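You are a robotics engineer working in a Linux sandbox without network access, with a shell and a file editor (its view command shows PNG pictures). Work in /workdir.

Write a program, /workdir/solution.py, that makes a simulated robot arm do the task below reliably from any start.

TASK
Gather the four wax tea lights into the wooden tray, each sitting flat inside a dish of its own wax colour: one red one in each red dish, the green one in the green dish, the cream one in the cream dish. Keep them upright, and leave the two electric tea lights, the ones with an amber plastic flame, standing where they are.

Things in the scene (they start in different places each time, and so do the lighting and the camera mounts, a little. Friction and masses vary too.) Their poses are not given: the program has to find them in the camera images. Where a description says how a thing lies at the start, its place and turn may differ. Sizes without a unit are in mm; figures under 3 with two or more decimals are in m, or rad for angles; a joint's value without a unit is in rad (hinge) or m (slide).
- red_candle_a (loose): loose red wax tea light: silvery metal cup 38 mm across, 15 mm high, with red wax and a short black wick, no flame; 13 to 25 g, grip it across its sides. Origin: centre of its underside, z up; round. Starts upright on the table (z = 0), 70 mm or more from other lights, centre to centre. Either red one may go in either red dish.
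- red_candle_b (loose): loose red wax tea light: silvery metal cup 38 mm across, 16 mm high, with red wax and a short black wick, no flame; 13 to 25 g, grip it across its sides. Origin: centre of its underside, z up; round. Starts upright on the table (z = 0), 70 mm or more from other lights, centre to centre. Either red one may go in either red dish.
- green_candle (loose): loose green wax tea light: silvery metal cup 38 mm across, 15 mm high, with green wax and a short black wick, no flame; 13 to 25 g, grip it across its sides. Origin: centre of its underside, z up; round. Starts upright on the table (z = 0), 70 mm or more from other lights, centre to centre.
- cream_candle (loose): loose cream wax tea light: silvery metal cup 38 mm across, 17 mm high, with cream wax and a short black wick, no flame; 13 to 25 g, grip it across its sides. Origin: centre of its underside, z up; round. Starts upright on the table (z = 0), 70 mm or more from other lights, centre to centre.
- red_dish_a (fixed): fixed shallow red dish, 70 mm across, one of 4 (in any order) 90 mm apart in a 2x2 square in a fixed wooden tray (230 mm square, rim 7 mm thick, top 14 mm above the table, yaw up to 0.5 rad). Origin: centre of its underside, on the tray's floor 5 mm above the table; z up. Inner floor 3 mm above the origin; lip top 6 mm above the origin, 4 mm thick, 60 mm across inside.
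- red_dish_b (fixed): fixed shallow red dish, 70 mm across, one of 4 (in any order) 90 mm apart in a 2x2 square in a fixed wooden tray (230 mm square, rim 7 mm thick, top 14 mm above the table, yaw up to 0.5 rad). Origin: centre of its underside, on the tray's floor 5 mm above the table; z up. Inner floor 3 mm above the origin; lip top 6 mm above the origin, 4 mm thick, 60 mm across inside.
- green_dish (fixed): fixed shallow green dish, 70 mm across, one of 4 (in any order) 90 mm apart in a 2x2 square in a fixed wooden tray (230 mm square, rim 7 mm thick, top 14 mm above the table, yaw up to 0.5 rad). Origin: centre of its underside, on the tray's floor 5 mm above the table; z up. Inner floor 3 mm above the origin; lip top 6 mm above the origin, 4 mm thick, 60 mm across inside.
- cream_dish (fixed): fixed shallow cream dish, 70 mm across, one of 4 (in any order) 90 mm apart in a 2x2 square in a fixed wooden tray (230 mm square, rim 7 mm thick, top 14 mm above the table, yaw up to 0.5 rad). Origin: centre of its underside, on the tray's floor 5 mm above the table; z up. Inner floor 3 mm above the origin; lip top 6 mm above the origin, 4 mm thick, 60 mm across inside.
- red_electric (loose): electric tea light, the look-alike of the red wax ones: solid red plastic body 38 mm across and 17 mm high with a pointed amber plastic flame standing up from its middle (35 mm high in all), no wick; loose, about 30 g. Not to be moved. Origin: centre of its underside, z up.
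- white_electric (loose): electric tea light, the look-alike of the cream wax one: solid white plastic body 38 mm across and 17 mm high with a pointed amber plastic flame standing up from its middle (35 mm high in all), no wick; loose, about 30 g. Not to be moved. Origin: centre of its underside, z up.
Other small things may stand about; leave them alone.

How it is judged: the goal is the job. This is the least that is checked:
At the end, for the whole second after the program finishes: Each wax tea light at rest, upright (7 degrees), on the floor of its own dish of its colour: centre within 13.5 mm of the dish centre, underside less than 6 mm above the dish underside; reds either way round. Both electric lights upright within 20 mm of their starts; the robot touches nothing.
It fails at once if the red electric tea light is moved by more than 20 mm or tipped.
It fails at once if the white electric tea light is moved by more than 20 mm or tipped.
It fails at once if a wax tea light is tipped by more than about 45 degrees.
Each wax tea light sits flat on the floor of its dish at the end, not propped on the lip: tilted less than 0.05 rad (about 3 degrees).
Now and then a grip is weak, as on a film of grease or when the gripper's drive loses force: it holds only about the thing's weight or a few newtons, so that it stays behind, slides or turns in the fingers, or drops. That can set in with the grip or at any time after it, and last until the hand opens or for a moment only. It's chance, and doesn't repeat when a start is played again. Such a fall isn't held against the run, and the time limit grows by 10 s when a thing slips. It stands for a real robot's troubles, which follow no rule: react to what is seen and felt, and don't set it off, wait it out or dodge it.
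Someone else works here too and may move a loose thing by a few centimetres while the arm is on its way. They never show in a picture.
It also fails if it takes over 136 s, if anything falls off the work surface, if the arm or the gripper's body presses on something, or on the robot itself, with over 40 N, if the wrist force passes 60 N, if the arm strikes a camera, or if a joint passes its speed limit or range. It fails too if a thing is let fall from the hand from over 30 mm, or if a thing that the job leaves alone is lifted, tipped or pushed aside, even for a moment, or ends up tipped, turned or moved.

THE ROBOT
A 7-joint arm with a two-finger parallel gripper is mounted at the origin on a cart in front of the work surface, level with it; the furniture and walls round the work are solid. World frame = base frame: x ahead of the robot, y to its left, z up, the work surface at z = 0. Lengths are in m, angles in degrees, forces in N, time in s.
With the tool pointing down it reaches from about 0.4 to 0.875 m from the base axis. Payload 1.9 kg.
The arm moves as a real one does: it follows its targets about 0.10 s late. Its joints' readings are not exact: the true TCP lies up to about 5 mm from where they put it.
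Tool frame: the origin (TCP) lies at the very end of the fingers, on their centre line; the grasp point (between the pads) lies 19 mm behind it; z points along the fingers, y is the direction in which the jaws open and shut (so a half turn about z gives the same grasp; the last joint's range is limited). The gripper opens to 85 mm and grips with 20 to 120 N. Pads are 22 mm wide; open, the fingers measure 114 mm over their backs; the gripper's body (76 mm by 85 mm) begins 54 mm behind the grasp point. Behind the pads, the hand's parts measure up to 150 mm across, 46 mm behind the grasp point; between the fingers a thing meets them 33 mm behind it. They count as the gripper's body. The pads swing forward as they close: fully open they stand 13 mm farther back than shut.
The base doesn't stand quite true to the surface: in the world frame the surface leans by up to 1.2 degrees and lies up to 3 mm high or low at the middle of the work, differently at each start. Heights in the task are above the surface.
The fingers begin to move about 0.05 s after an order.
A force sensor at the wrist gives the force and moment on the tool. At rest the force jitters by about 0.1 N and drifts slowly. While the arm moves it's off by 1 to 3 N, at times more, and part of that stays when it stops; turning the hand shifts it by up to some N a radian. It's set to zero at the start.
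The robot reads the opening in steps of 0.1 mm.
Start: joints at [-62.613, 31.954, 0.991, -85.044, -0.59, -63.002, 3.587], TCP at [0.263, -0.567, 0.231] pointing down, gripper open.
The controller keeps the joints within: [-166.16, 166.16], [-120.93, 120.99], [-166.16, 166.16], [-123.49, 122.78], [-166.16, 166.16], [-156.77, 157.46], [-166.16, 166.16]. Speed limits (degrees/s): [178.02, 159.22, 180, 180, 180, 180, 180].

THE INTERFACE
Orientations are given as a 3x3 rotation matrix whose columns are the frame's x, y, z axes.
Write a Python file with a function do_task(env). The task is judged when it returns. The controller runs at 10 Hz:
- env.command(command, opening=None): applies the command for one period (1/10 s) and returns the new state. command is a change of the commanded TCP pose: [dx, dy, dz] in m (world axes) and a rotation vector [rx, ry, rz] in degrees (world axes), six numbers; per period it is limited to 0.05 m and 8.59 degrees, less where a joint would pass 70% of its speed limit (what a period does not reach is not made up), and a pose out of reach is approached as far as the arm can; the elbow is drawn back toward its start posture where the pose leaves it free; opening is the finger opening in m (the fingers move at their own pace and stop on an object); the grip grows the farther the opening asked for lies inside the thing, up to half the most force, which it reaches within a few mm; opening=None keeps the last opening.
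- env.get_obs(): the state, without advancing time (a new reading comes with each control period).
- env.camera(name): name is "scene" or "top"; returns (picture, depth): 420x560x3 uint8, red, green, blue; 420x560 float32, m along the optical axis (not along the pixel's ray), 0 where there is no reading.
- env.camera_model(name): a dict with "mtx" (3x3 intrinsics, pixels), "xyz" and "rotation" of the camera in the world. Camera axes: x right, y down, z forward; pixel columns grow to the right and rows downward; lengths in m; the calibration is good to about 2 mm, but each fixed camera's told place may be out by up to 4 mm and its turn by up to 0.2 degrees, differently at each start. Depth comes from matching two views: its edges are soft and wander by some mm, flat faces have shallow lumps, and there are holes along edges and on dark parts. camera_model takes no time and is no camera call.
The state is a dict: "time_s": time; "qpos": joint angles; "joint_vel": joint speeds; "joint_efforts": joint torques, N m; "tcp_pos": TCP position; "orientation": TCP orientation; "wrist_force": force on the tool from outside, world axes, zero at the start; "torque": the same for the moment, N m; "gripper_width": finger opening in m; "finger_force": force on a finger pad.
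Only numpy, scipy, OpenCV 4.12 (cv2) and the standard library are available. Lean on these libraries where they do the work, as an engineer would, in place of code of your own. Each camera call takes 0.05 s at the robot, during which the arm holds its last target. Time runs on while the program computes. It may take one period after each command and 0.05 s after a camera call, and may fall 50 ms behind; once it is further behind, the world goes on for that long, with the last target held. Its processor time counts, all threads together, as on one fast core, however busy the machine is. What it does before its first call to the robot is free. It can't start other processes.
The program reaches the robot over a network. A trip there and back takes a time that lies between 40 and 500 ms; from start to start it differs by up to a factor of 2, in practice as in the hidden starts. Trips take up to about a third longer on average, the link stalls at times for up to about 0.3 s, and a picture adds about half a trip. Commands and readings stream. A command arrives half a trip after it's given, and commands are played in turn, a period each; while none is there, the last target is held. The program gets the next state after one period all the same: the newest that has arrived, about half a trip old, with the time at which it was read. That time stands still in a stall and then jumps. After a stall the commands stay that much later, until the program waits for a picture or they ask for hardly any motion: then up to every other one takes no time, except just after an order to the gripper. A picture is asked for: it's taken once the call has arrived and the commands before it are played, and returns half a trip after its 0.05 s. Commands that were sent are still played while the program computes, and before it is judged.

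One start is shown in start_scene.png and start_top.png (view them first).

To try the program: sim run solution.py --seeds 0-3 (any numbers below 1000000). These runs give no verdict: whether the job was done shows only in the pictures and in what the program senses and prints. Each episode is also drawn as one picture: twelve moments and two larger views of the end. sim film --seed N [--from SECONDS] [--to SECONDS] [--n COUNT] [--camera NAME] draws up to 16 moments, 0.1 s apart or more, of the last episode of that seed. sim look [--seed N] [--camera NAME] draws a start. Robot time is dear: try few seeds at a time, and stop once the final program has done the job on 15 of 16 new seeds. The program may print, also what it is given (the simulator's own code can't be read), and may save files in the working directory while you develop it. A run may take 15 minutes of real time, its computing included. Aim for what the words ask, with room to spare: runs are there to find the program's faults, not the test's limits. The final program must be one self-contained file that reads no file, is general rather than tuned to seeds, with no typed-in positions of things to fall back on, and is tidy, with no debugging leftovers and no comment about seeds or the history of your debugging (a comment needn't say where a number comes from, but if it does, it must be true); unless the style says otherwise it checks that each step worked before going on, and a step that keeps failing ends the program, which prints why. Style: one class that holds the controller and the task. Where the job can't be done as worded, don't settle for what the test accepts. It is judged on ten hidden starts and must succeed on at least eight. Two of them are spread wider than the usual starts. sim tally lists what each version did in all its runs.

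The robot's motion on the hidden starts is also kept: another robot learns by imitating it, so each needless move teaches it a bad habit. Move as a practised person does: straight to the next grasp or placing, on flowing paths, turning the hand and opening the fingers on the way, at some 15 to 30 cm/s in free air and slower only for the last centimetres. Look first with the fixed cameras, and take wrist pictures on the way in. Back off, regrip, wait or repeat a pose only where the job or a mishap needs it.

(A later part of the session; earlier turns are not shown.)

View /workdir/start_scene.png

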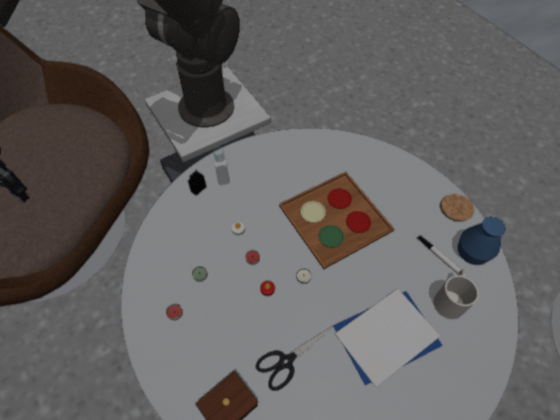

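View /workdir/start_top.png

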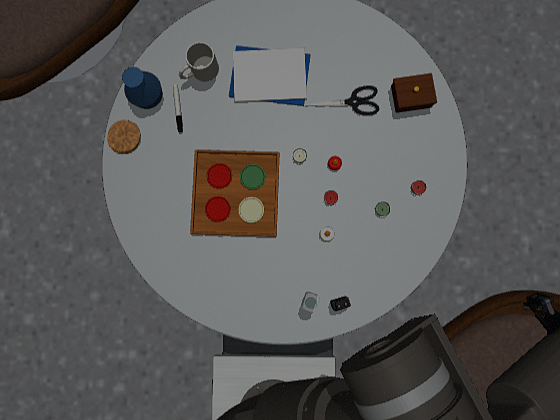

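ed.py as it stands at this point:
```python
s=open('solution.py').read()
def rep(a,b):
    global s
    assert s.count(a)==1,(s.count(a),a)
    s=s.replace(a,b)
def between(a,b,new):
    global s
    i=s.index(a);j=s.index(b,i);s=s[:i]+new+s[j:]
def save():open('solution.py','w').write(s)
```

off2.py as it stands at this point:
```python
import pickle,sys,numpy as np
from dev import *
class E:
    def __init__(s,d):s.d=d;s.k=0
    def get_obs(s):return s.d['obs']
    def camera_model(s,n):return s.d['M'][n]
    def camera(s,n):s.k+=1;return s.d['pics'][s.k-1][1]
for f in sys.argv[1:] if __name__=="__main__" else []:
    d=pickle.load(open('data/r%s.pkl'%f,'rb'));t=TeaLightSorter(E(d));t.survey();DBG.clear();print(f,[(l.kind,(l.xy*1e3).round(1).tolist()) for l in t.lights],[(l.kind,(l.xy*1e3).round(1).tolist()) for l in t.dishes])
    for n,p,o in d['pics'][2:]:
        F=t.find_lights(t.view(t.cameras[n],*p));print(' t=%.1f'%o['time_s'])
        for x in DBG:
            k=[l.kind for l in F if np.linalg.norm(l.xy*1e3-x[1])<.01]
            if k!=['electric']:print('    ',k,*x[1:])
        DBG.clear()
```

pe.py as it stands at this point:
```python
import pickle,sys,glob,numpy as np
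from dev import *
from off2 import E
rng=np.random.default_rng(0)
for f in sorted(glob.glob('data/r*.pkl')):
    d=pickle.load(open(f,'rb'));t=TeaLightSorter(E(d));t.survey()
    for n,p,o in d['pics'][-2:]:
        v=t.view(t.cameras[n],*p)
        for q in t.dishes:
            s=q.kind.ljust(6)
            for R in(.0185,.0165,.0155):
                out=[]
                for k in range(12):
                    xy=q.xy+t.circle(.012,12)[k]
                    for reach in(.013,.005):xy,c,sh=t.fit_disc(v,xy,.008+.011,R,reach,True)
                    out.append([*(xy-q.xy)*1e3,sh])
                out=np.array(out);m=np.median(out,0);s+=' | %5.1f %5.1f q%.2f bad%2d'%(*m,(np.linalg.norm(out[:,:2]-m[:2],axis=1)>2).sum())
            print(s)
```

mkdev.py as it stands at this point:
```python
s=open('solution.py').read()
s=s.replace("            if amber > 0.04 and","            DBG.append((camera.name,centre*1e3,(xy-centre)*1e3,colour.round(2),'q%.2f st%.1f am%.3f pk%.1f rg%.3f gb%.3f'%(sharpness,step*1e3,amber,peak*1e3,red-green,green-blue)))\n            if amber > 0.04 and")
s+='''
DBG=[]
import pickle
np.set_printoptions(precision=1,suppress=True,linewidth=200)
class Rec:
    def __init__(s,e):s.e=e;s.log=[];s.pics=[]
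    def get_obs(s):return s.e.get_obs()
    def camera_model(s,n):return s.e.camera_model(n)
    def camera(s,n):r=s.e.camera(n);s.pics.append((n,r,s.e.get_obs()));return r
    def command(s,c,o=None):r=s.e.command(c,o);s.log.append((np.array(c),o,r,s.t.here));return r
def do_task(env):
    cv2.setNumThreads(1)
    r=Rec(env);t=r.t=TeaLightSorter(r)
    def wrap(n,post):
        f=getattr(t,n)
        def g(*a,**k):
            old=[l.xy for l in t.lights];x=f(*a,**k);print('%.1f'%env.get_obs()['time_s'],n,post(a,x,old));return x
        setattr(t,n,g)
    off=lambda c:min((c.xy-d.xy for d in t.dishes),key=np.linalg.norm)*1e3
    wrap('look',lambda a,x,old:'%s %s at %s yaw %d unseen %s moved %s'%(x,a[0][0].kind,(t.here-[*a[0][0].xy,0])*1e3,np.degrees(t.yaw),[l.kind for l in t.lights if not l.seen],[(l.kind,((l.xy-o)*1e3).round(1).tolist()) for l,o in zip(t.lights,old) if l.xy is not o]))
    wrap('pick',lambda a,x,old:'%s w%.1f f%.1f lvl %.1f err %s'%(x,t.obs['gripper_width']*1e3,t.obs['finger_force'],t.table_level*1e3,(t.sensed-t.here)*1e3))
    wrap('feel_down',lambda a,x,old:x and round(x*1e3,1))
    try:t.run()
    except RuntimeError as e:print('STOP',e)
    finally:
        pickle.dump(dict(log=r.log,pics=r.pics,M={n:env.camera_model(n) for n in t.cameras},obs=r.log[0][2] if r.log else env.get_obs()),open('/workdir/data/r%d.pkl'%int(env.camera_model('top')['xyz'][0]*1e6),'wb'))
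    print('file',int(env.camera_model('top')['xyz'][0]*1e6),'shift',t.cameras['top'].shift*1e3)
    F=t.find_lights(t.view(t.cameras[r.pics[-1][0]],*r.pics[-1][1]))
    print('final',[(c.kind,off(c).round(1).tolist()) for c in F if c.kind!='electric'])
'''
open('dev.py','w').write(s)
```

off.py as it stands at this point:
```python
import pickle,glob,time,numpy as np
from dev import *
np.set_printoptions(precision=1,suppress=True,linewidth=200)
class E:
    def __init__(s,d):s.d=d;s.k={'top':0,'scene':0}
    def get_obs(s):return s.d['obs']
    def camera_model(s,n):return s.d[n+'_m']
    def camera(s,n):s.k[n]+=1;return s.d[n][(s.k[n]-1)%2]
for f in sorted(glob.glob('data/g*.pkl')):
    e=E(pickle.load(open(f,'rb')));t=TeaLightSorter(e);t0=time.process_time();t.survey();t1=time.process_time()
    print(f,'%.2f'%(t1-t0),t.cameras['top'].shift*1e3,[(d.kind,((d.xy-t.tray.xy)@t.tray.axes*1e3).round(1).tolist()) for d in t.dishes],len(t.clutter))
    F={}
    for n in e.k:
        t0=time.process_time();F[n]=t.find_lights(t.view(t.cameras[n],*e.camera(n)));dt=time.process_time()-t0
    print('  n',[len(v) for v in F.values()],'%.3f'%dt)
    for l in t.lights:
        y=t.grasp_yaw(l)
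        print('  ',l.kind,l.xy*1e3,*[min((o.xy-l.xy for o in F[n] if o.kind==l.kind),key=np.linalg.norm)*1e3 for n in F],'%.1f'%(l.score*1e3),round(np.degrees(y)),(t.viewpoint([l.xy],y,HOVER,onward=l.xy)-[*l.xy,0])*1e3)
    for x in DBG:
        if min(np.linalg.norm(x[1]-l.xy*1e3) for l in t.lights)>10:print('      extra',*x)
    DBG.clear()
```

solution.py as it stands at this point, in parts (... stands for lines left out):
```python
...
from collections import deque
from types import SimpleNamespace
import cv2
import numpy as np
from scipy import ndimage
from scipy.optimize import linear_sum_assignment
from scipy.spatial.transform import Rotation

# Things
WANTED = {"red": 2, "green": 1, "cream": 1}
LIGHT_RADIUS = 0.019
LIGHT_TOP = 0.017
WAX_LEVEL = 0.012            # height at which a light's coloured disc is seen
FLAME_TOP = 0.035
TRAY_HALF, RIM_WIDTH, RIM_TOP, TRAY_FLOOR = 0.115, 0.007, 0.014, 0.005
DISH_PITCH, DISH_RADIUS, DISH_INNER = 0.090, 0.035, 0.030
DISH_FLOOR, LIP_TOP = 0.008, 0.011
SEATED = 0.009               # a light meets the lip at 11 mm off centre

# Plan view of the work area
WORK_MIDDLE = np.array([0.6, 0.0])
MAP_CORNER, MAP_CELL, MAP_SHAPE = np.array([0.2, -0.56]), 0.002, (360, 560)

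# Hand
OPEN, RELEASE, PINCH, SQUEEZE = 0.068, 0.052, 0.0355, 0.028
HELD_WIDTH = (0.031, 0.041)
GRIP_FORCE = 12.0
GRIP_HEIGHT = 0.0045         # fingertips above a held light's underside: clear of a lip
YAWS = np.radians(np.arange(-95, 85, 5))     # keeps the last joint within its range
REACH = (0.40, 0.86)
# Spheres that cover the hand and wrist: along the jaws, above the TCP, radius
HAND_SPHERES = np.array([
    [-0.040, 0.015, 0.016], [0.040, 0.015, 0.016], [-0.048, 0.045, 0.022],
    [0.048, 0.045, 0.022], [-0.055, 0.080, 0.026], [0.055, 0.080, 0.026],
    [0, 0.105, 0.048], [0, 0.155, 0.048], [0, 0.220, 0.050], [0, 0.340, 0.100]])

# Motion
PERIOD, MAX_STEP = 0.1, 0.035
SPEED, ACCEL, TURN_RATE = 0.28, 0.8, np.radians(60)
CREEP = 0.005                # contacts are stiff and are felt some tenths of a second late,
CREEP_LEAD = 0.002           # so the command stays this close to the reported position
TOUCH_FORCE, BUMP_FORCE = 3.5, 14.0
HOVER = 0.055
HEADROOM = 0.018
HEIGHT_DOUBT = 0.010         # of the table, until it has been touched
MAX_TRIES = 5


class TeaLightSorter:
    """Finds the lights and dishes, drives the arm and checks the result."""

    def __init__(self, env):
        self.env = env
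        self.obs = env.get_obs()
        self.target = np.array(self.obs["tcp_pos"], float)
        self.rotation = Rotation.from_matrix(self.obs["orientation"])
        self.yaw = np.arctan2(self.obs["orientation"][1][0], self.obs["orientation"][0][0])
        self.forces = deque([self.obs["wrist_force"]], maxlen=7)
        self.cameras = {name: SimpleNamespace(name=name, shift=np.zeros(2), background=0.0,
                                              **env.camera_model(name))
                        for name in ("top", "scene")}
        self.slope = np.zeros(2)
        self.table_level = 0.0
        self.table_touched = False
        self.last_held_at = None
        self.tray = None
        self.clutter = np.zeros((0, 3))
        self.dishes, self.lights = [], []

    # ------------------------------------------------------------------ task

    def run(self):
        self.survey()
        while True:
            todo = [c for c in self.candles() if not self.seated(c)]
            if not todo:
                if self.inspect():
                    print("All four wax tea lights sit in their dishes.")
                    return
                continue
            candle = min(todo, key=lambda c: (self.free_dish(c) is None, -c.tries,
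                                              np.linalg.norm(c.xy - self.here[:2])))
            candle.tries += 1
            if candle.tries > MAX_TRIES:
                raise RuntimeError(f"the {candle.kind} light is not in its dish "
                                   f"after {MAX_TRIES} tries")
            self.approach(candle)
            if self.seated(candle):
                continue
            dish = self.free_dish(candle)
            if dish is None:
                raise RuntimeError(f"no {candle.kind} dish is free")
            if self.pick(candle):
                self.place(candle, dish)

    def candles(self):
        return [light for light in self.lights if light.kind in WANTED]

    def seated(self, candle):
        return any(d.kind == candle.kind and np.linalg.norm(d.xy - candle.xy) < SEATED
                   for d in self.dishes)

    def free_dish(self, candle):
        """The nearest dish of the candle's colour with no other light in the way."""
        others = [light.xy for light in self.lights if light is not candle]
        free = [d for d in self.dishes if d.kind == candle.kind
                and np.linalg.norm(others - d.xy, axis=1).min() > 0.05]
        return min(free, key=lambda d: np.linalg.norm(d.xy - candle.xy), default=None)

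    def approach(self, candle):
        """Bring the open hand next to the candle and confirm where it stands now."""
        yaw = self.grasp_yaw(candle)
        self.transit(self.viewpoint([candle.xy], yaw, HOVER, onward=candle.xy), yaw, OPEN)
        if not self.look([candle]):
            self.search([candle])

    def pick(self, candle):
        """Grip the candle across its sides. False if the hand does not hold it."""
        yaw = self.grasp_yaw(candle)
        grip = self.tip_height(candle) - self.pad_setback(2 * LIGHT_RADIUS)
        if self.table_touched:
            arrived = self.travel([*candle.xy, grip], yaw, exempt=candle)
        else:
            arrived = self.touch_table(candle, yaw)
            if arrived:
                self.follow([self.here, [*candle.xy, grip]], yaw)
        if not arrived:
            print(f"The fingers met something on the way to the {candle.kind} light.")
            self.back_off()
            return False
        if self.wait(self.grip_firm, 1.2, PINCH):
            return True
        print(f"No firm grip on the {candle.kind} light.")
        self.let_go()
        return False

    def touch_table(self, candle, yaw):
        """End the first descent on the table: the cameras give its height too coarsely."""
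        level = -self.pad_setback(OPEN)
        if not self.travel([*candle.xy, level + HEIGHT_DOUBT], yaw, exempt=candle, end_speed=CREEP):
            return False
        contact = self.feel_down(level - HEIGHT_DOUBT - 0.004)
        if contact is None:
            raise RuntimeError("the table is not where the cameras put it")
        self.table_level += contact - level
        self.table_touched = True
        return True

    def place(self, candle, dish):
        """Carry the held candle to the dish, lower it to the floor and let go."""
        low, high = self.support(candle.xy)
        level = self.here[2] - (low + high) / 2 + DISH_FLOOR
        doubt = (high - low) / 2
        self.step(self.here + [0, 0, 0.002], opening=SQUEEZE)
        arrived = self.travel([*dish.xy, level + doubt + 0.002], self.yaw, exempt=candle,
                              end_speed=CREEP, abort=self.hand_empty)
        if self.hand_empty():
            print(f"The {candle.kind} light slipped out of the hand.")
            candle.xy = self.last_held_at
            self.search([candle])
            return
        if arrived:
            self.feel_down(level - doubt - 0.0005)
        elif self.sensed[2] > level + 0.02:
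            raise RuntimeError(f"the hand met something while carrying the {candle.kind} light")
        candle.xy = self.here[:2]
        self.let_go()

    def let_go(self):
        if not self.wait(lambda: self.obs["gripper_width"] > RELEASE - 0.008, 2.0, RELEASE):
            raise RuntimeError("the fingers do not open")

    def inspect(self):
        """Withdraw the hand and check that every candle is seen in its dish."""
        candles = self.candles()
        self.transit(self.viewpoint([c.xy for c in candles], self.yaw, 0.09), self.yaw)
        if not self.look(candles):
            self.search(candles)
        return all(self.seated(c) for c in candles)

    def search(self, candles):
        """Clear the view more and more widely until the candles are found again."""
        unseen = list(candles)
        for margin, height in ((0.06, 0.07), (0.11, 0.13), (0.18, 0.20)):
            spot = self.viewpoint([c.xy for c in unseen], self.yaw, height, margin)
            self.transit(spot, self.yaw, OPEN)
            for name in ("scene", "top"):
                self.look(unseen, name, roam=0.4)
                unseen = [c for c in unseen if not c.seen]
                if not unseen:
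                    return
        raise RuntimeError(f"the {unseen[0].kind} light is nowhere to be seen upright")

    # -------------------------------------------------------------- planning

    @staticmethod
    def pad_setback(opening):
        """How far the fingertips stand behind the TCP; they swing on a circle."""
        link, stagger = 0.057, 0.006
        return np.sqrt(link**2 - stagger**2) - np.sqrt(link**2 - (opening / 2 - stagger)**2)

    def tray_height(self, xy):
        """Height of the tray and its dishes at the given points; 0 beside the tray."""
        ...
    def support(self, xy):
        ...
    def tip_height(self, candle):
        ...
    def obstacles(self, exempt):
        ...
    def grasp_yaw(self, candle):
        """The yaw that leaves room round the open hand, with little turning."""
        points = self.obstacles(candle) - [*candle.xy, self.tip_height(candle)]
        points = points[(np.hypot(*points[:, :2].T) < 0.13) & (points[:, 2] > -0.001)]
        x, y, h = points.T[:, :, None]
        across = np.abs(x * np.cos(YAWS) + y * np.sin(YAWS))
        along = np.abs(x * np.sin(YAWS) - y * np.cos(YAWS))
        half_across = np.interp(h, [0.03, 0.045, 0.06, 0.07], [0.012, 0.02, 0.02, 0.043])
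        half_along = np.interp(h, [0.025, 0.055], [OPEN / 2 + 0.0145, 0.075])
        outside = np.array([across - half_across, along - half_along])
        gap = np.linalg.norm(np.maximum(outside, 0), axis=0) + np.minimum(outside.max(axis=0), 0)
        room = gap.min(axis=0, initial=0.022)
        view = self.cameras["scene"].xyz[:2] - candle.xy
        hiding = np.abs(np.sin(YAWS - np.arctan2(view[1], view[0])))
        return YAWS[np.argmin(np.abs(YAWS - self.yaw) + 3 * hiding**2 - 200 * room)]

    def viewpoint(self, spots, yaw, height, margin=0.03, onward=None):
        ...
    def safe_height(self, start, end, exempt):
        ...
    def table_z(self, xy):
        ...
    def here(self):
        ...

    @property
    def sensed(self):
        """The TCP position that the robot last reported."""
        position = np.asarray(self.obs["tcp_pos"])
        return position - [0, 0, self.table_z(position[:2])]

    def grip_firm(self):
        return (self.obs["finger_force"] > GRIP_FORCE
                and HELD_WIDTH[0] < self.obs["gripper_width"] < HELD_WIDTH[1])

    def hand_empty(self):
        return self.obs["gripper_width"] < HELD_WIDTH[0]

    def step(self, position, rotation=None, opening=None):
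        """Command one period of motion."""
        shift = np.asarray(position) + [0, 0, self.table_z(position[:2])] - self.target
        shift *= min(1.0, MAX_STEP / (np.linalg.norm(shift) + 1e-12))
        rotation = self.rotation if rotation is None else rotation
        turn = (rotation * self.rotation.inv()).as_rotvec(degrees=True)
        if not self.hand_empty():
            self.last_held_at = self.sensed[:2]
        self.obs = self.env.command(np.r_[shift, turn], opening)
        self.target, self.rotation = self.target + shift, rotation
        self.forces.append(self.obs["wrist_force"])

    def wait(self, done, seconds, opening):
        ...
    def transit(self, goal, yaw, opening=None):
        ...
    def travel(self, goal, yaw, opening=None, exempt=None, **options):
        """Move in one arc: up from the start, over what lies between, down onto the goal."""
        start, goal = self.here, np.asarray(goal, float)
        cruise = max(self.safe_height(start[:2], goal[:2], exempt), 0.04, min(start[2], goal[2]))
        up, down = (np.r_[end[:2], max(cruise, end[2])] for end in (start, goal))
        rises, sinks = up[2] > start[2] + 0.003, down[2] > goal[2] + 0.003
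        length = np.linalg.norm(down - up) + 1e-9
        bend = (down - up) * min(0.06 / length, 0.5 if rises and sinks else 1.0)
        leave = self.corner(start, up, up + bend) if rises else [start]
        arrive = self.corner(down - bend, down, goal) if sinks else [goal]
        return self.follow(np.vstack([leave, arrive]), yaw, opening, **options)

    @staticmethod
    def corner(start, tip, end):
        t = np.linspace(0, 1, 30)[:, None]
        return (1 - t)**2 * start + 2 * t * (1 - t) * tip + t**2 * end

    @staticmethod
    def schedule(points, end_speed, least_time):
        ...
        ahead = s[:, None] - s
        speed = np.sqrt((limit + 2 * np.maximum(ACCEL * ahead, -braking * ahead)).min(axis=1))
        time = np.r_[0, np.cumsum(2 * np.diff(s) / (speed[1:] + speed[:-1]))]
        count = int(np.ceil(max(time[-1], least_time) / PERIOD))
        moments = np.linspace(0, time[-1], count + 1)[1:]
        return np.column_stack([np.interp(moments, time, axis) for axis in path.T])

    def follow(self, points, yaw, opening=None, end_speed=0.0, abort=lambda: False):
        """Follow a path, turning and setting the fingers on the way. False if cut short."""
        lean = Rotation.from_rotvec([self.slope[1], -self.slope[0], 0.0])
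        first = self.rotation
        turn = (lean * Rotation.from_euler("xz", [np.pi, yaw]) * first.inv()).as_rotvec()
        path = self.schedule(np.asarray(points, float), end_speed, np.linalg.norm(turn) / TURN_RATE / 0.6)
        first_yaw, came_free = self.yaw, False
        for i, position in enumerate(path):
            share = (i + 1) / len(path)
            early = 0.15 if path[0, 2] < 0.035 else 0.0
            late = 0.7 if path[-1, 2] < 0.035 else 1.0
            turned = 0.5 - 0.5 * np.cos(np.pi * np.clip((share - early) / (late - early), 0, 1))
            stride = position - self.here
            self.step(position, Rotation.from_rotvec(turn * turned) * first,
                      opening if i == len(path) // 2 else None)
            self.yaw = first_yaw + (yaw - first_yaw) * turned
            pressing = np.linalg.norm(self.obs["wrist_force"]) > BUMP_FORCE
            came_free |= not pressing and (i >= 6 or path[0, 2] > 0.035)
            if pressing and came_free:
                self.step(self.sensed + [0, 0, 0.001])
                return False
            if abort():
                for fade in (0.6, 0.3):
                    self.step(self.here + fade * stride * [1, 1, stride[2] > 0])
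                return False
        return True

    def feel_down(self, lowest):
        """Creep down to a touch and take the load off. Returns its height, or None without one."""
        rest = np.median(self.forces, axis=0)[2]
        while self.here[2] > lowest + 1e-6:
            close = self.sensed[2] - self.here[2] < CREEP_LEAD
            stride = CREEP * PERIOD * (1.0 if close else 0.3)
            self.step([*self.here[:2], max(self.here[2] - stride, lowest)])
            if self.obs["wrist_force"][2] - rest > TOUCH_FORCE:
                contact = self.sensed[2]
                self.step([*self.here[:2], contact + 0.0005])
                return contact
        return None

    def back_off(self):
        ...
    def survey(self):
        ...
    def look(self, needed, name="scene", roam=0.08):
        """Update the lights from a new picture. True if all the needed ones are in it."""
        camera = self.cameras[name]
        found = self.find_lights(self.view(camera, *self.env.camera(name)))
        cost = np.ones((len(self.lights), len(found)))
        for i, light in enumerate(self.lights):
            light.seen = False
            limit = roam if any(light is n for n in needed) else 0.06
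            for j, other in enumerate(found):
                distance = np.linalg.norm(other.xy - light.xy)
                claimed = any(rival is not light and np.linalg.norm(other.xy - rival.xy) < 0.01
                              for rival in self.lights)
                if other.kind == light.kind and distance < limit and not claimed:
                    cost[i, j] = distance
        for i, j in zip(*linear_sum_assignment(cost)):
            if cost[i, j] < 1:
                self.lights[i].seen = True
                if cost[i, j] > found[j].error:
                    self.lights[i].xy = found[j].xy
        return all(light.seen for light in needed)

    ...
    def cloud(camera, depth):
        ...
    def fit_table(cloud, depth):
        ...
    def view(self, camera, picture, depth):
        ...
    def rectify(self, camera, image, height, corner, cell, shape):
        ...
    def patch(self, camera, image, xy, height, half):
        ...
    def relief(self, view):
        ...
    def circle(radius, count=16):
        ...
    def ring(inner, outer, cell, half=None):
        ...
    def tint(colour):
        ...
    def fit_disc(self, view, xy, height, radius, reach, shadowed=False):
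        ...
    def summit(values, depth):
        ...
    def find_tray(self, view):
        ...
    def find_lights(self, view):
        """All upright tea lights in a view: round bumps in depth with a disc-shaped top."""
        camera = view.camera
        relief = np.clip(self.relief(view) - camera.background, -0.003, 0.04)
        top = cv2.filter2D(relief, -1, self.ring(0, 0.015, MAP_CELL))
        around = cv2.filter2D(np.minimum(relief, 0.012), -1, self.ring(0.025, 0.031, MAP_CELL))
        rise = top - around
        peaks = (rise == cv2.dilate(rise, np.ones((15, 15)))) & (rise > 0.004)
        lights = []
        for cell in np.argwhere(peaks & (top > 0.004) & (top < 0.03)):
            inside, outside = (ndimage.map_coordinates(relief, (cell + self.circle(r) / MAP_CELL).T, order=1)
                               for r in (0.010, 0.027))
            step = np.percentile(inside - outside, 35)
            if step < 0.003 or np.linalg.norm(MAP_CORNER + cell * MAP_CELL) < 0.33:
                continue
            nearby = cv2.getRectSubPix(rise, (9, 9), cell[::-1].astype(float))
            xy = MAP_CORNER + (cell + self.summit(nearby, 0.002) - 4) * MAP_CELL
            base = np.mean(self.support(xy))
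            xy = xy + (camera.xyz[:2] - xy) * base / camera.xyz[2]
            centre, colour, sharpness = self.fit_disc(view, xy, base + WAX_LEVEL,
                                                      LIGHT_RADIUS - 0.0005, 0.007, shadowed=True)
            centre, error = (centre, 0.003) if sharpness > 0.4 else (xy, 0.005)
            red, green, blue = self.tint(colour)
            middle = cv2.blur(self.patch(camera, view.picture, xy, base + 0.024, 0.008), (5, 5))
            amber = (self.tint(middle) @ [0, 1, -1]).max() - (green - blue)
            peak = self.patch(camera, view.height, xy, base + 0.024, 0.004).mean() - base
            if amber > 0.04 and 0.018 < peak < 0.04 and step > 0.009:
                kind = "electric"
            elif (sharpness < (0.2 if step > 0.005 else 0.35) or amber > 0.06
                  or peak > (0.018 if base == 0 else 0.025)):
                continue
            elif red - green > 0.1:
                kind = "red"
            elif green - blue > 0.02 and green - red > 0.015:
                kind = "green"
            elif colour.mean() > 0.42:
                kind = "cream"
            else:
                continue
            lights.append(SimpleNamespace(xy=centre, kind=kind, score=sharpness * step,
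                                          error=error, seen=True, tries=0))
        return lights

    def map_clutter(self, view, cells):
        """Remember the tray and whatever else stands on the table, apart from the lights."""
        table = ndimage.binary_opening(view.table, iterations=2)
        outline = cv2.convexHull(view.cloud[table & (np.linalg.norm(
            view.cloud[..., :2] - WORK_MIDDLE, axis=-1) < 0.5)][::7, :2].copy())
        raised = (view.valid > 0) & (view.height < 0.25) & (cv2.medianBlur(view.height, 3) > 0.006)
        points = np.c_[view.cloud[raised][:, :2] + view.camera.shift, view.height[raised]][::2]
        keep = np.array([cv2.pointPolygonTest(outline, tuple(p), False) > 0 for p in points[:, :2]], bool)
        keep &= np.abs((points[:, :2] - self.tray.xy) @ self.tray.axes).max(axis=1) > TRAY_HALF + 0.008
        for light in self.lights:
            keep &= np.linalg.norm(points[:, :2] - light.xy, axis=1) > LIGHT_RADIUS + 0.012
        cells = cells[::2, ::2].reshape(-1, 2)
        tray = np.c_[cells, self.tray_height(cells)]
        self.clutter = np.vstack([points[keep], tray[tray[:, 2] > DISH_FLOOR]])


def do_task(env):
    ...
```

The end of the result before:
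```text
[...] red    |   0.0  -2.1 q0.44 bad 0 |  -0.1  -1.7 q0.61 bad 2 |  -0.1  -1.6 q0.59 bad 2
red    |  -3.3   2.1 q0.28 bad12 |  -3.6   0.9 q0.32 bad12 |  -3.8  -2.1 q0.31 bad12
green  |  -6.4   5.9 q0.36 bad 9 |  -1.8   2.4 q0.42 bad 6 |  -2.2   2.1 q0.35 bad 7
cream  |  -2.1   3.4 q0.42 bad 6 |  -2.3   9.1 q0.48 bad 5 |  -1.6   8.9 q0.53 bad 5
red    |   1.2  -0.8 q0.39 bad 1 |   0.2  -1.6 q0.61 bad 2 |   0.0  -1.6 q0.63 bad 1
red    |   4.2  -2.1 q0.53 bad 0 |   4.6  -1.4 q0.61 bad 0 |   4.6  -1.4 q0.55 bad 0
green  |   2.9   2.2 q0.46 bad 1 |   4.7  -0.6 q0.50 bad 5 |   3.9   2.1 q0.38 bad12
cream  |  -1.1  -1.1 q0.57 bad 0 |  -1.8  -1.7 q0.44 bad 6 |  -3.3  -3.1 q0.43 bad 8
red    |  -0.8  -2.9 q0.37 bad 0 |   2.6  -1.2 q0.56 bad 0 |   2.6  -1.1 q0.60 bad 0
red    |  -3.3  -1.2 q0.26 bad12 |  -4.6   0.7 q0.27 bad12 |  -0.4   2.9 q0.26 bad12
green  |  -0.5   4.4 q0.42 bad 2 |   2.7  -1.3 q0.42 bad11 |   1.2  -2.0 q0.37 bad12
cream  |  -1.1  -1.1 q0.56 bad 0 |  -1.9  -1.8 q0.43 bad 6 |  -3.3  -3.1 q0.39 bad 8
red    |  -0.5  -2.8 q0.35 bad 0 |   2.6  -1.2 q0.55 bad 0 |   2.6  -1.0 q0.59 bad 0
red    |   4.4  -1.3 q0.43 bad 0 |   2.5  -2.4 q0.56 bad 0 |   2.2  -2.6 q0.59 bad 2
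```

```bash
cd /workdir; python3 - <<'E'
from ed import *
rep("    @staticmethod\n    def summit",'''    def fit_cup(self, view, xy, base):
        """Centre and sharpness of a cup's grey silhouette against the colours of the tray."""
        middle = base + LIGHT_TOP / 2
        patch = self.patch(view.camera, view.picture, xy, middle, 0.046)
        saturation = np.linalg.norm(self.tint(patch) - 1 / 3, axis=2)
        grey = np.clip(1 - saturation / (np.median(saturation) + 0.01), 0, 1).astype(np.float32)
        # Seen aslant, the silhouette is a disc drawn out along the line of sight.
        slant = (view.camera.xyz[:2] - xy) / view.camera.xyz[2] * 0.007
        offsets = np.mgrid[-30:31, -30:31].transpose(1, 2, 0) / 1000
        share = np.clip(offsets @ slant / (slant @ slant + 1e-12), -1, 1)
        edge = np.linalg.norm(offsets - share[..., None] * slant, axis=2) - LIGHT_RADIUS
        inside, outside = np.abs(edge + 0.003) < 0.003, np.abs(edge - 0.002) < 0.002
        outline = (inside / inside.sum() - outside / outside.sum()).astype(np.float32)
        match = cv2.matchTemplate(grey, outline, cv2.TM_CCORR)
        return xy + (self.summit(match, 0.03) - len(match) // 2) / 1000, match.max()

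    @staticmethod
    def summit''')
save()
E
python3 mkdev.py; cat > pe.py <<'E'
import pickle,sys,glob,numpy as np
from dev import *
from off2 import E
rows=[]
for f in sorted(glob.glob('data/r*.pkl')):
    d=pickle.load(open(f,'rb'));t=TeaLightSorter(E(d));t.survey();r=[]
    for n,p,o in d['pics'][-2:]:
        v=t.view(t.cameras[n],*p)
        for q in t.dishes:
            out=[]
            for k in range(12):
                xy,sh=t.fit_cup(v,q.xy+t.circle(.009,12)[k],.008);out.append([*(xy-q.xy)*1e3,sh])
            out=np.array(out);m=np.median(out,0);print(q.kind.ljust(6),' | %5.1f %5.1f q%.2f bad%2d'%(*m,(np.linalg.norm(out[:,:2]-m[:2],axis=1)>1.5).sum()))
E
python3 pe.py
```

```text
green   |  -0.2  -2.8 q0.10 bad12
cream   |  -1.0  -3.6 q0.17 bad10
red     |  -3.1   1.1 q0.31 bad 0
red     |  -4.4  -2.0 q0.23 bad 0
green   |  -0.4  -6.6 q0.28 bad 0
cream   |  -1.3  -3.6 q0.17 bad10
red     |  -3.3   1.5 q0.34 bad 0
red     |  -4.4  -2.1 q0.23 bad 0
green   |   2.4  -0.9 q0.30 bad 0
cream   |   2.7   0.8 q0.18 bad12
red     |  -1.8   0.4 q0.33 bad 0
red     |  -0.1  -0.2 q0.24 bad 0
green   |   2.3  -0.7 q0.31 bad 0
cream   |   2.1   1.0 q0.18 bad10
red     |  -1.3   0.7 q0.34 bad 0
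red     |  -0.1  -0.1 q0.24 bad 0
green   |  -3.7   2.7 q0.25 bad 0
cream   |   2.0  -0.5 q0.17 bad 1
red     |   0.2  -1.1 q0.26 bad 0
red     |   1.0  -1.7 q0.00 bad12
green   |  -4.0   2.9 q0.27 bad 0
cream   |   1.4  -0.0 q0.20 bad 0
red     |   0.3  -1.5 q0.36 bad 0
red     |   4.6  -0.5 q0.33 bad 0
green   |   4.8  -1.1 q0.36 bad 0
cream   |  -3.2   1.0 q0.19 bad 1
red     |   2.8  -1.0 q0.30 bad 0
red     |   1.8  -1.9 q0.00 bad12
green   |   4.7  -1.3 q0.34 bad 0
cream   |  -3.1   0.8 q0.19 bad 2
red     |   2.8  -1.0 q0.30 bad 0
red     |   1.6  -1.8 q0.43 bad 0
```

```bash
cd /workdir; python3 - <<'E'
from ed import *
import ed
rep("OPEN, RELEASE, PINCH, SQUEEZE = 0.068, 0.052, 0.0355, 0.028","OPEN, RELEASE = 0.068, 0.052\nPINCH = 0.0355               # a light grip, some 25 N")
rep("HELD_WIDTH = (0.031, 0.041)\n","")
rep("GRIP_FORCE = 12.0\n","FIRM_FORCE = 12.0\nMOST_SLIDE = 0.009           # how far a light can slide down the pads and still be held\n")
rep("CREEP_LEAD = 0.002  ","CREEP_LEAD = 0.0023 ")
rep("(1.0 if close else 0.3)","(1.0 if close else 0.4)")
between("HEIGHT_DOUBT =","MAX_TRIES","TABLE_LEVEL = 0.0035         # where the fingertips usually meet the table, by the arm's readings\nHEIGHT_DOUBT = 0.006         # of that level, until the table has been touched\n")
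rep("self.table_level = 0.0\n","self.table_level = TABLE_LEVEL\n")
rep("        self.last_held_at = None\n","        self.hand_error = np.zeros(2)     # where the cameras see the hand, less where it reports\n        self.looked_from = None\n")
between("            candle = min(todo","            candle.tries += 1","""            candle = min(todo, key=self.priority)
""")
rep("    def candles(self):",'''    def priority(self, candle):
        """Finish what is begun; otherwise take the nearest light that has room round it."""
        cramped = self.grasp_yaw(candle)[1] < 0.012
        return (self.free_dish(candle) is None, -candle.tries, cramped,
                np.linalg.norm(candle.xy - self.here[:2]))

    def candles(self):''')
between("    def approach","    def let_go",'''    def approach(self, candle):
        """Bring the open hand next to the candle and confirm where it stands now."""
        if (candle.seen and np.array_equal(self.target, self.looked_from)
                and np.linalg.norm(candle.xy - self.here[:2]) < 0.1):
            return
        yaw, _ = self.grasp_yaw(candle)
        self.transit(self.viewpoint([candle.xy], yaw, HOVER, onward=candle.xy), yaw, OPEN)
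        if not self.look([candle]):
            self.search([candle])

    def pick(self, candle):
        """Grip the candle across its sides. False if the hand does not hold it."""
        yaw, room = self.grasp_yaw(candle)
        if room < 0:
            raise RuntimeError(f"there is no room for the fingers round the {candle.kind} light")
        grasp = np.r_[candle.xy - self.hand_error,
                      self.tip_height(candle) - self.pad_setback(2 * LIGHT_RADIUS)]
        if self.table_touched:
            arrived = self.travel(grasp, yaw, OPEN, exempt=candle)
        else:
            arrived = self.touch_table(candle, yaw) and self.follow([self.here, grasp], yaw)
        if not arrived:
            print(f"The fingers met something on the way to the {candle.kind} light.")
            self.back_off()
            return False
        for _ in range(2):
            if self.wait(self.grip_firm, 1.2, PINCH):
                return True
            print(f"No firm grip on the {candle.kind} light.")
            missed = self.hand_empty()
            self.let_go()
            if missed:
                break
        return False

    def touch_table(self, candle, yaw):
        """End the first descent on the table: the cameras give its height too coarsely."""
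        level = -self.pad_setback(OPEN)
        if self.travel([*candle.xy, level + HEIGHT_DOUBT], yaw, exempt=candle, end_speed=CREEP):
            contact = self.feel_down(level - 2 * HEIGHT_DOUBT)
        else:
            contact = self.sensed[2]
        if contact is None:
            raise RuntimeError("the table is not where the cameras put it")
        if contact < level + HEIGHT_DOUBT + 0.003:
            self.table_level += contact - level
            self.table_touched = True
        return self.table_touched

    def place(self, candle, dish):
        """Carry the held candle to the dish, lower it to the floor and let go."""
        low, high = self.support(candle.xy)
        level = self.sensed[2] - (low + high) / 2 + DISH_FLOOR
        doubt = (high - low) / 2
        # The jaws centre the candle between them, but not along the width of the pads.
        pads = np.array([np.cos(self.yaw), np.sin(self.yaw)])
        offset = self.hand_error + pads * (pads @ (candle.xy - self.hand_error - self.sensed[:2]))
        best_force, faltered = 0.0, False

        def lowest():
            """How low the hand may go at speed. After a weak grip the candle may hang lower."""
            nonlocal best_force, faltered
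            if self.hand_empty():
                return None
            candle.xy = self.sensed[:2] + offset
            best_force = max(best_force, self.obs["finger_force"])
            faltered |= self.obs["finger_force"] < best_force - 3.0
            return level + doubt + MOST_SLIDE if faltered else -np.inf

        arrived = self.travel([*(dish.xy - offset), level + doubt + 0.0015], self.yaw,
                              exempt=candle, end_speed=CREEP, lowest=lowest)
        if self.hand_empty():
            print(f"The {candle.kind} light slipped out of the hand.")
            self.search([candle])
            return
        if arrived:
            self.feel_down(level - doubt - 0.001)
        elif self.sensed[2] > level + 0.02:
            raise RuntimeError(f"the hand met something while carrying the {candle.kind} light")
        self.let_go()
        candle.xy = self.sensed[:2] + offset
        candle.placed_with = (self.hand_error, np.array([-pads[1], pads[0]]))

''')
between("    def grip_firm","    def step",'''    def grip_firm(self):
        return (self.obs["finger_force"] > FIRM_FORCE
                and abs(self.obs["gripper_width"] - 2 * LIGHT_RADIUS) < 0.004)

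    def hand_empty(self):
        return self.obs["finger_force"] < 0.5 and self.obs["gripper_width"] < PINCH + 0.0003

''')
rep("""        if not self.hand_empty():
            self.last_held_at = self.sensed[:2]
""","")
rep('''        return YAWS[np.argmin(np.abs(YAWS - self.yaw) + 3 * hiding**2 - 200 * room)]''',
'''        best = np.argmin(np.abs(YAWS - self.yaw) + 3 * hiding**2 - 200 * room)
        return YAWS[best], room[best]''')
rep("The yaw that leaves room round the open hand, with little turning.","The yaw that leaves room round the open hand with little turning, and that room.")
rep('''        leave = self.corner(start, up, up + bend) if rises else [start]
        arrive = self.corner(down - bend, down, goal) if sinks else [goal]
''','''        leave = self.corner(start, up, up + bend) if rises else [start]
        arrive = self.corner(goal, down, down - bend)[::-1] if sinks else [goal]
''')
between("    def corner","    @staticmethod\n    def schedule",'''    def corner(foot, tip, end):
        """A short straight rise from foot, then a curve round tip to end."""
        t = np.linspace(0, 1, 30)[:, None]
        start = foot + 0.2 * (tip - foot)
        return np.vstack([foot, (1 - t)**2 * start + 2 * t * (1 - t) * tip + t**2 * end])

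''')
between("    def follow","    def feel_down",'''    def follow(self, points, yaw, opening=None, end_speed=0.0, lowest=lambda: -np.inf):
        """Follow a path, turning and setting the fingers on the way. False if cut short.

        lowest() is asked each period for the least height to descend to; None calls a halt.
        """
        lean = Rotation.from_rotvec([self.slope[1], -self.slope[0], 0.0])
        first, first_yaw = self.rotation, self.yaw
        turn = (lean * Rotation.from_euler("xz", [np.pi, yaw]) * first.inv()).as_rotvec()
        path = self.schedule(np.asarray(points, float), end_speed, np.linalg.norm(turn) / TURN_RATE)
        starts_low, ends_low = path[[0, -1], 2] < FLAME_TOP
        early, late = 0.15 * starts_low, 1 - 0.3 * ends_low
        came_free, stride = not starts_low, np.zeros(3)
        for i, position in enumerate(path):
            floor = lowest()
            if floor is None:
                for fade in (0.6, 0.3):
                    self.step(self.here + fade * stride * [1, 1, stride[2] > 0])
                return False
            position[2] = max(position[2], min(floor, self.here[2]))
            stride = position - self.here
            share = np.clip(((i + 1) / len(path) - early) / (late - early), 0, 1)
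            turned = 0.5 - 0.5 * np.cos(np.pi * share)
            self.step(position, Rotation.from_rotvec(turn * turned) * first,
                      opening if i == len(path) // (2 if starts_low else 8) else None)
            self.yaw = first_yaw + (yaw - first_yaw) * turned
            pressing = np.linalg.norm(self.obs["wrist_force"]) > BUMP_FORCE
            if pressing and came_free:
                self.step(self.sensed + [0, 0, 0.001])
                return False
            came_free |= i >= 6 and not pressing
        return True

''')
rep("np.radians(60)","np.radians(36)")
rep('''        return all(light.seen for light in needed)
''','''        self.looked_from = self.target
        self.learn_hand_error()
        return all(light.seen for light in needed)

    def learn_hand_error(self):
        """Correct the aim by how far along the jaws a placed candle is seen to be off centre."""
        for candle in self.candles():
            if candle.seen and candle.placed_with:
                (error_then, jaws), candle.placed_with = candle.placed_with, None
                miss = min((candle.xy - d.xy for d in self.dishes), key=np.linalg.norm)
                if 0.003 < abs(miss @ jaws) < 0.016:
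                    self.hand_error = error_then + 0.7 * jaws * (miss @ jaws)
''')
between("        lights = []\n        for cell","    def map_clutter",'''        lights = []
        for cell in np.argwhere(peaks & (top > 0.004) & (top < 0.03)):
            inside, outside = (
                ndimage.map_coordinates(relief, (cell + self.circle(r) / MAP_CELL).T, order=1)
                for r in (0.010, 0.027))
            step = np.percentile(inside - outside, 35)
            nearby = cv2.getRectSubPix(rise, (9, 9), cell[::-1].astype(float))
            xy = MAP_CORNER + (cell + self.summit(nearby, 0.002) - 4) * MAP_CELL
            if step > 0.003 and np.linalg.norm(xy) > CART_RADIUS:
                lights.append(self.identify(view, xy, step))
        ranked = sorted(filter(None, lights), key=lambda light: -light.score)
        return [light for i, light in enumerate(ranked)
                if all(np.linalg.norm(light.xy - better.xy) > 0.025 for better in ranked[:i])]

    def identify(self, view, xy, step):
        """The light that makes a bump of the given step height at xy, or None."""
        camera = view.camera
        low, high = self.support(xy)
        base = (low + high) / 2
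        xy = xy + (camera.xyz[:2] - xy) * base / camera.xyz[2]
        cup, greyness = self.fit_cup(view, xy, base) if low > 0 else (xy, 0.0)
        cup_seen = greyness > 0.15
        if cup_seen:
            xy = cup
        disc, colour, sharpness = self.fit_disc(view, xy, base + WAX_LEVEL, LIGHT_RADIUS - 0.0005,
                                                0.007, shadowed=True)
        disc_seen = sharpness > (0.5 if cup_seen else 0.4)
        red, green, blue = self.tint(colour)
        middle = cv2.blur(self.patch(camera, view.picture, xy, base + FLAME_LEVEL, 0.008), (5, 5))
        amber = (self.tint(middle) @ [0, 1, -1]).max() - (green - blue)
        peak = self.patch(camera, view.height, xy, base + FLAME_LEVEL, 0.004).mean() - base
        is_round = cup_seen or sharpness > (0.2 if step > 0.005 else 0.35)
        flameless = peak < 0.025 if high > 0 else peak < 0.018 and amber < 0.06
        if high == 0 and amber > 0.04 and 0.018 < peak < 0.04 and step > 0.009:
            kind = "electric"
        elif not (is_round and flameless):
            return None
        elif red - green > 0.1:
            kind = "red"
        elif green - blue > 0.02 and green - red > 0.015:
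            kind = "green"
        elif colour.mean() > 0.42:
            kind = "cream"
        else:
            return None
        return SimpleNamespace(xy=disc if disc_seen else xy, kind=kind,
                               error=0.003 if disc_seen or cup_seen else 0.005,
                               score=step * (sharpness + greyness),
                               seen=True, tries=0, placed_with=None)

''')
# an electric light beside the tray is still an electric light
rep("if high == 0 and amber","if low == 0 and amber")
rep("peak < 0.025 if high > 0 else peak < 0.018 and amber < 0.06","peak < 0.018 and (amber < 0.06 or high > 0)")
rep("FLAME_TOP = 0.035\n","FLAME_LEVEL, FLAME_TOP = 0.024, 0.035\n")
rep("WORK_MIDDLE = np","CART_RADIUS = 0.33           # nothing nearer to the base is a tea light\nWORK_MIDDLE = np")
save()
s=open('mkdev.py').read()
i=s.index('s=s.replace');j=s.index("s+='''")
s=s[:i]+'''s=s.replace("        if low == 0 and amber","        DBG.append((camera.name,(disc if disc_seen else xy)*1e3,(xy-disc)*1e3,colour.round(2),'q%.2f g%.2f st%.1f am%.3f pk%.1f rg%.3f gb%.3f'%(sharpness,greyness,step*1e3,amber,peak*1e3,red-green,green-blue)))\\n        if low == 0 and amber")
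s=s.replace("        if arrived:\\n            self.feel_down(level - doubt","        print('   level %.1f faltered'%(level*1e3),faltered,offset*1e3)\\n        if arrived:\\n            self.feel_down(level - doubt")
'''+s[j:]
open('mkdev.py','w').write(s)
E
python3 mkdev.py; python3 off2.py 349099 374300| cut -c1-150; sed -i 's/y=t.grasp_yaw(l)/y=t.grasp_yaw(l)[0]/' off.py; python3 off.py | grep -E ' n \['
```

```text
349099 [('red', [590.7, -18.7]), ('red', [579.6, -321.2]), ('green', [516.9, -246.3]), ('cream', [615.3, -206.8]), ('electric', [520.8, -379.7]), ('el
 t=2.9
     ['red'] [ 567.1 -298.5] [ 3.2 -0.2] [0.4 0.2 0.2] q0.68 g0.00 st7.7 am0.010 pk7.8 rg0.281 gb0.016
     ['red'] [590.9 -17.8] [-4.3  1. ] [0.9 0.4 0.4] q0.73 g0.00 st8.4 am0.002 pk9.3 rg0.296 gb0.014
     ['cream'] [ 615.2 -205.2] [0.5 1.3] [1.1 1.1 1. ] q0.78 g0.00 st7.8 am0.002 pk9.2 rg0.017 gb0.029
 t=12.5
     ['red'] [496.8 187.3] [-0.4  0.6] [0.9 0.4 0.4] q0.39 g0.28 st5.6 am0.007 pk5.1 rg0.256 gb0.015
     [] [496.  188.1] [-0.6  0.8] [0.9 0.4 0.4] q0.39 g0.29 st5.5 am0.007 pk6.6 rg0.256 gb0.015
     ['green'] [ 517. -245.] [0.  0.8] [0.7 0.8 0.6] q0.71 g0.00 st7.2 am0.004 pk8.0 rg-0.040 gb0.063
     ['red'] [590.9 -17.8] [-2.  -0.6] [0.4 0.2 0.2] q0.64 g0.00 st7.0 am0.004 pk8.8 rg0.323 gb0.015
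     ['cream'] [ 615.  -205.6] [1.  2.6] [1.1 1.1 1. ] q0.78 g0.00 st8.1 am0.002 pk9.2 rg0.017 gb0.029
 t=17.5
     ['red'] [496.3 187.8] [-0.8 -0.6] [0.5 0.2 0.2] q0.30 g0.48 st6.5 am0.010 pk8.2 rg0.277 gb0.015
     ['green'] [ 517. -245.] [-0.9  1. ] [0.7 0.8 0.6] q0.70 g0.00 st7.6 am0.002 pk9.8 rg-0.041 gb0.064
     ['red'] [579.  198.7] [-2.  1.] [0.8 0.4 0.3] q0.44 g0.32 st6.3 am0.007 pk7.6 rg0.309 gb0.012
     ['cream'] [ 615.  -205.5] [1.5 2.5] [1.1 1.1 1. ] q0.78 g0.00 st6.8 am0.002 pk7.6 rg0.018 gb0.030
 t=22.8
     ['red'] [493.1 193.8] [-0.9  1.7] [0.9 0.4 0.4] q0.42 g0.31 st6.2 am0.004 pk6.3 rg0.257 gb0.016
     ['red'] [579.2 198.9] [-0.   1.8] [0.9 0.4 0.4] q0.47 g0.24 st8.6 am0.001 pk8.8 rg0.304 gb0.013
     ['cream'] [ 614.6 -205.4] [-0.3  2.1] [0.6 0.6 0.5] q0.58 g0.00 st7.5 am0.004 pk8.8 rg0.019 gb0.032
 t=30.4
     ['red'] [492.2 194.6] [-0.9  1.9] [0.9 0.4 0.4] q0.43 g0.31 st6.3 am0.002 pk7.2 rg0.260 gb0.016
     ['green'] [ 517.  -244.8] [0.1 1. ] [0.3 0.4 0.3] q0.64 g0.00 st8.0 am0.002 pk9.2 rg-0.044 gb0.066
     ['cream'] [575.7 286. ] [-1.8 -1.9] [1.1 1.  0.9] q0.61 g0.17 st8.5 am0.010 pk10.2 rg0.018 gb0.030
     ['red'] [579.3 199. ] [-0.1  1.8] [0.9 0.4 0.4] q0.47 g0.23 st7.3 am0.006 pk7.5 rg0.306 gb0.014
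     [] [894.  288.8] [-3.4 -5.9] [1. 1. 1.] q0.27 g0.00 st4.4 am0.008 pk4.4 rg-0.000 gb0.005
 t=36.0
     ['green'] [486.8 275.7] [0.1 0.9] [0.3 0.4 0.3] q0.35 g0.29 st7.1 am0.005 pk6.1 rg-0.039 gb0.063
     ['red'] [492. 195.] [-1.1  1.8] [0.9 0.4 0.4] q0.44 g0.34 st5.6 am0.002 pk6.6 rg0.265 gb0.014
     ['cream'] [575.6 285.9] [-3.8 -3.1] [1.1 1.  0.9] q0.60 g0.17 st8.5 am0.012 pk10.0 rg0.020 gb0.028
     ['red'] [579.3 198.9] [-0.2  1.7] [0.9 0.4 0.4] q0.47 g0.24 st7.8 am0.002 pk8.5 rg0.311 gb0.012
374300 [('red', [493.2, -202.9]), ('red', [452.2, -293.4]), ('green', [672.1, -47.0]), ('cream', [510.6, -391.1]), ('electric', [596.3, -129.5]), ('el
 t=2.8
     ['red'] [ 452.6 -294.7] [-1.7  0.6] [0.9 0.5 0.5] q0.70 g0.00 st7.2 am0.003 pk7.4 rg0.217 gb0.011
     ['red'] [ 493.5 -203.7] [-0.3  0.8] [0.9 0.5 0.5] q0.71 g0.00 st7.6 am0.002 pk8.7 rg0.223 gb0.008
     ['cream'] [ 510.4 -392.3] [0.1 0.5] [0.7 0.7 0.6] q0.60 g0.00 st7.3 am0.002 pk8.7 rg0.018 gb0.026
     ['green'] [672.8 -47.4] [ 2.6 -3. ] [0.7 0.8 0.7] q0.68 g0.00 st7.4 am0.002 pk6.4 rg-0.030 gb0.052
 t=11.1
     ['red'] [ 452.6 -294.6] [-0.6  1. ] [0.9 0.5 0.5] q0.71 g0.00 st7.1 am0.004 pk7.1 rg0.195 gb0.007
     ['red'] [ 493.6 -203.6] [0.1 0.9] [0.9 0.5 0.5] q0.72 g0.00 st7.7 am0.002 pk8.9 rg0.219 gb0.006
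     ['green'] [672.9 -47.3] [ 1.2 -1.5] [0.5 0.5 0.4] q0.64 g0.00 st8.0 am0.005 pk7.2 rg-0.025 gb0.041
 t=17.5
     ['red'] [ 452.6 -294.9] [-0.1  0.9] [0.9 0.5 0.5] q0.68 g0.00 st6.9 am0.003 pk6.2 rg0.205 gb0.008
     ['red'] [ 493.6 -203.5] [0.6 0.1] [0.6 0.3 0.3] q0.69 g0.00 st7.9 am0.006 pk8.3 rg0.175 gb0.002
     ['green'] [520.6 135.1] [-2.   1.5] [0.7 0.8 0.7] q0.54 g0.24 st8.3 am0.003 pk8.6 rg-0.030 gb0.054
     ['cream'] [562.6  10.7] [-0.  1.] [1.1 1.  1. ] q0.66 g0.17 st7.8 am0.003 pk9.6 rg0.020 gb0.025
 t=24.4
     ['red'] [ 452.6 -294.4] [-1.   2.1] [0.6 0.3 0.3] q0.67 g0.00 st6.8 am0.003 pk7.4 rg0.165 gb0.005
     ['red'] [481.1  53.1] [-0.3  1.4] [0.9 0.5 0.4] q0.44 g0.26 st8.8 am0.004 pk9.6 rg0.241 gb0.013
     ['green'] [520.3 135. ] [-1.9  1.6] [0.7 0.8 0.7] q0.54 g0.25 st7.2 am0.003 pk8.8 rg-0.032 gb0.056
     ['cream'] [562.7  10.7] [-0.7  0.4] [1.1 1.  1. ] q0.66 g0.17 st6.7 am0.003 pk9.4 rg0.018 gb0.027
     [] [880.9 275.3] [2.4 2. ] [0.9 0.9 0.9] q0.17 g0.00 st3.5 am0.007 pk27.3 rg0.005 gb0.011
 t=30.8
     ['red'] [481.1  52.8] [-1.5 -0.3] [0.6 0.3 0.3] q0.39 g0.36 st8.3 am0.003 pk9.3 rg0.208 gb0.012
     ['green'] [518.  136.8] [-3.  -0.5] [0.4 0.5 0.4] q0.39 g0.26 st7.3 am0.003 pk9.6 rg-0.026 gb0.053
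     ['cream'] [561.3  11.6] [ 2.1 -1.9] [0.8 0.8 0.7] q0.49 g0.20 st8.8 am0.003 pk9.7 rg0.021 gb0.027
     ['red'] [606.8  89.1] [0.  2.1] [0.9 0.5 0.4] q0.53 g0.33 st6.5 am0.003 pk5.8 rg0.224 gb0.014
  n [6, 6] 0.029
  n [6, 6] 0.031
  n [6, 6] 0.028
  n [6, 6] 0.029
  n [6, 6] 0.027
  n [6, 6] 0.028
  n [6, 6] 0.028
  n [6, 6] 0.028
```

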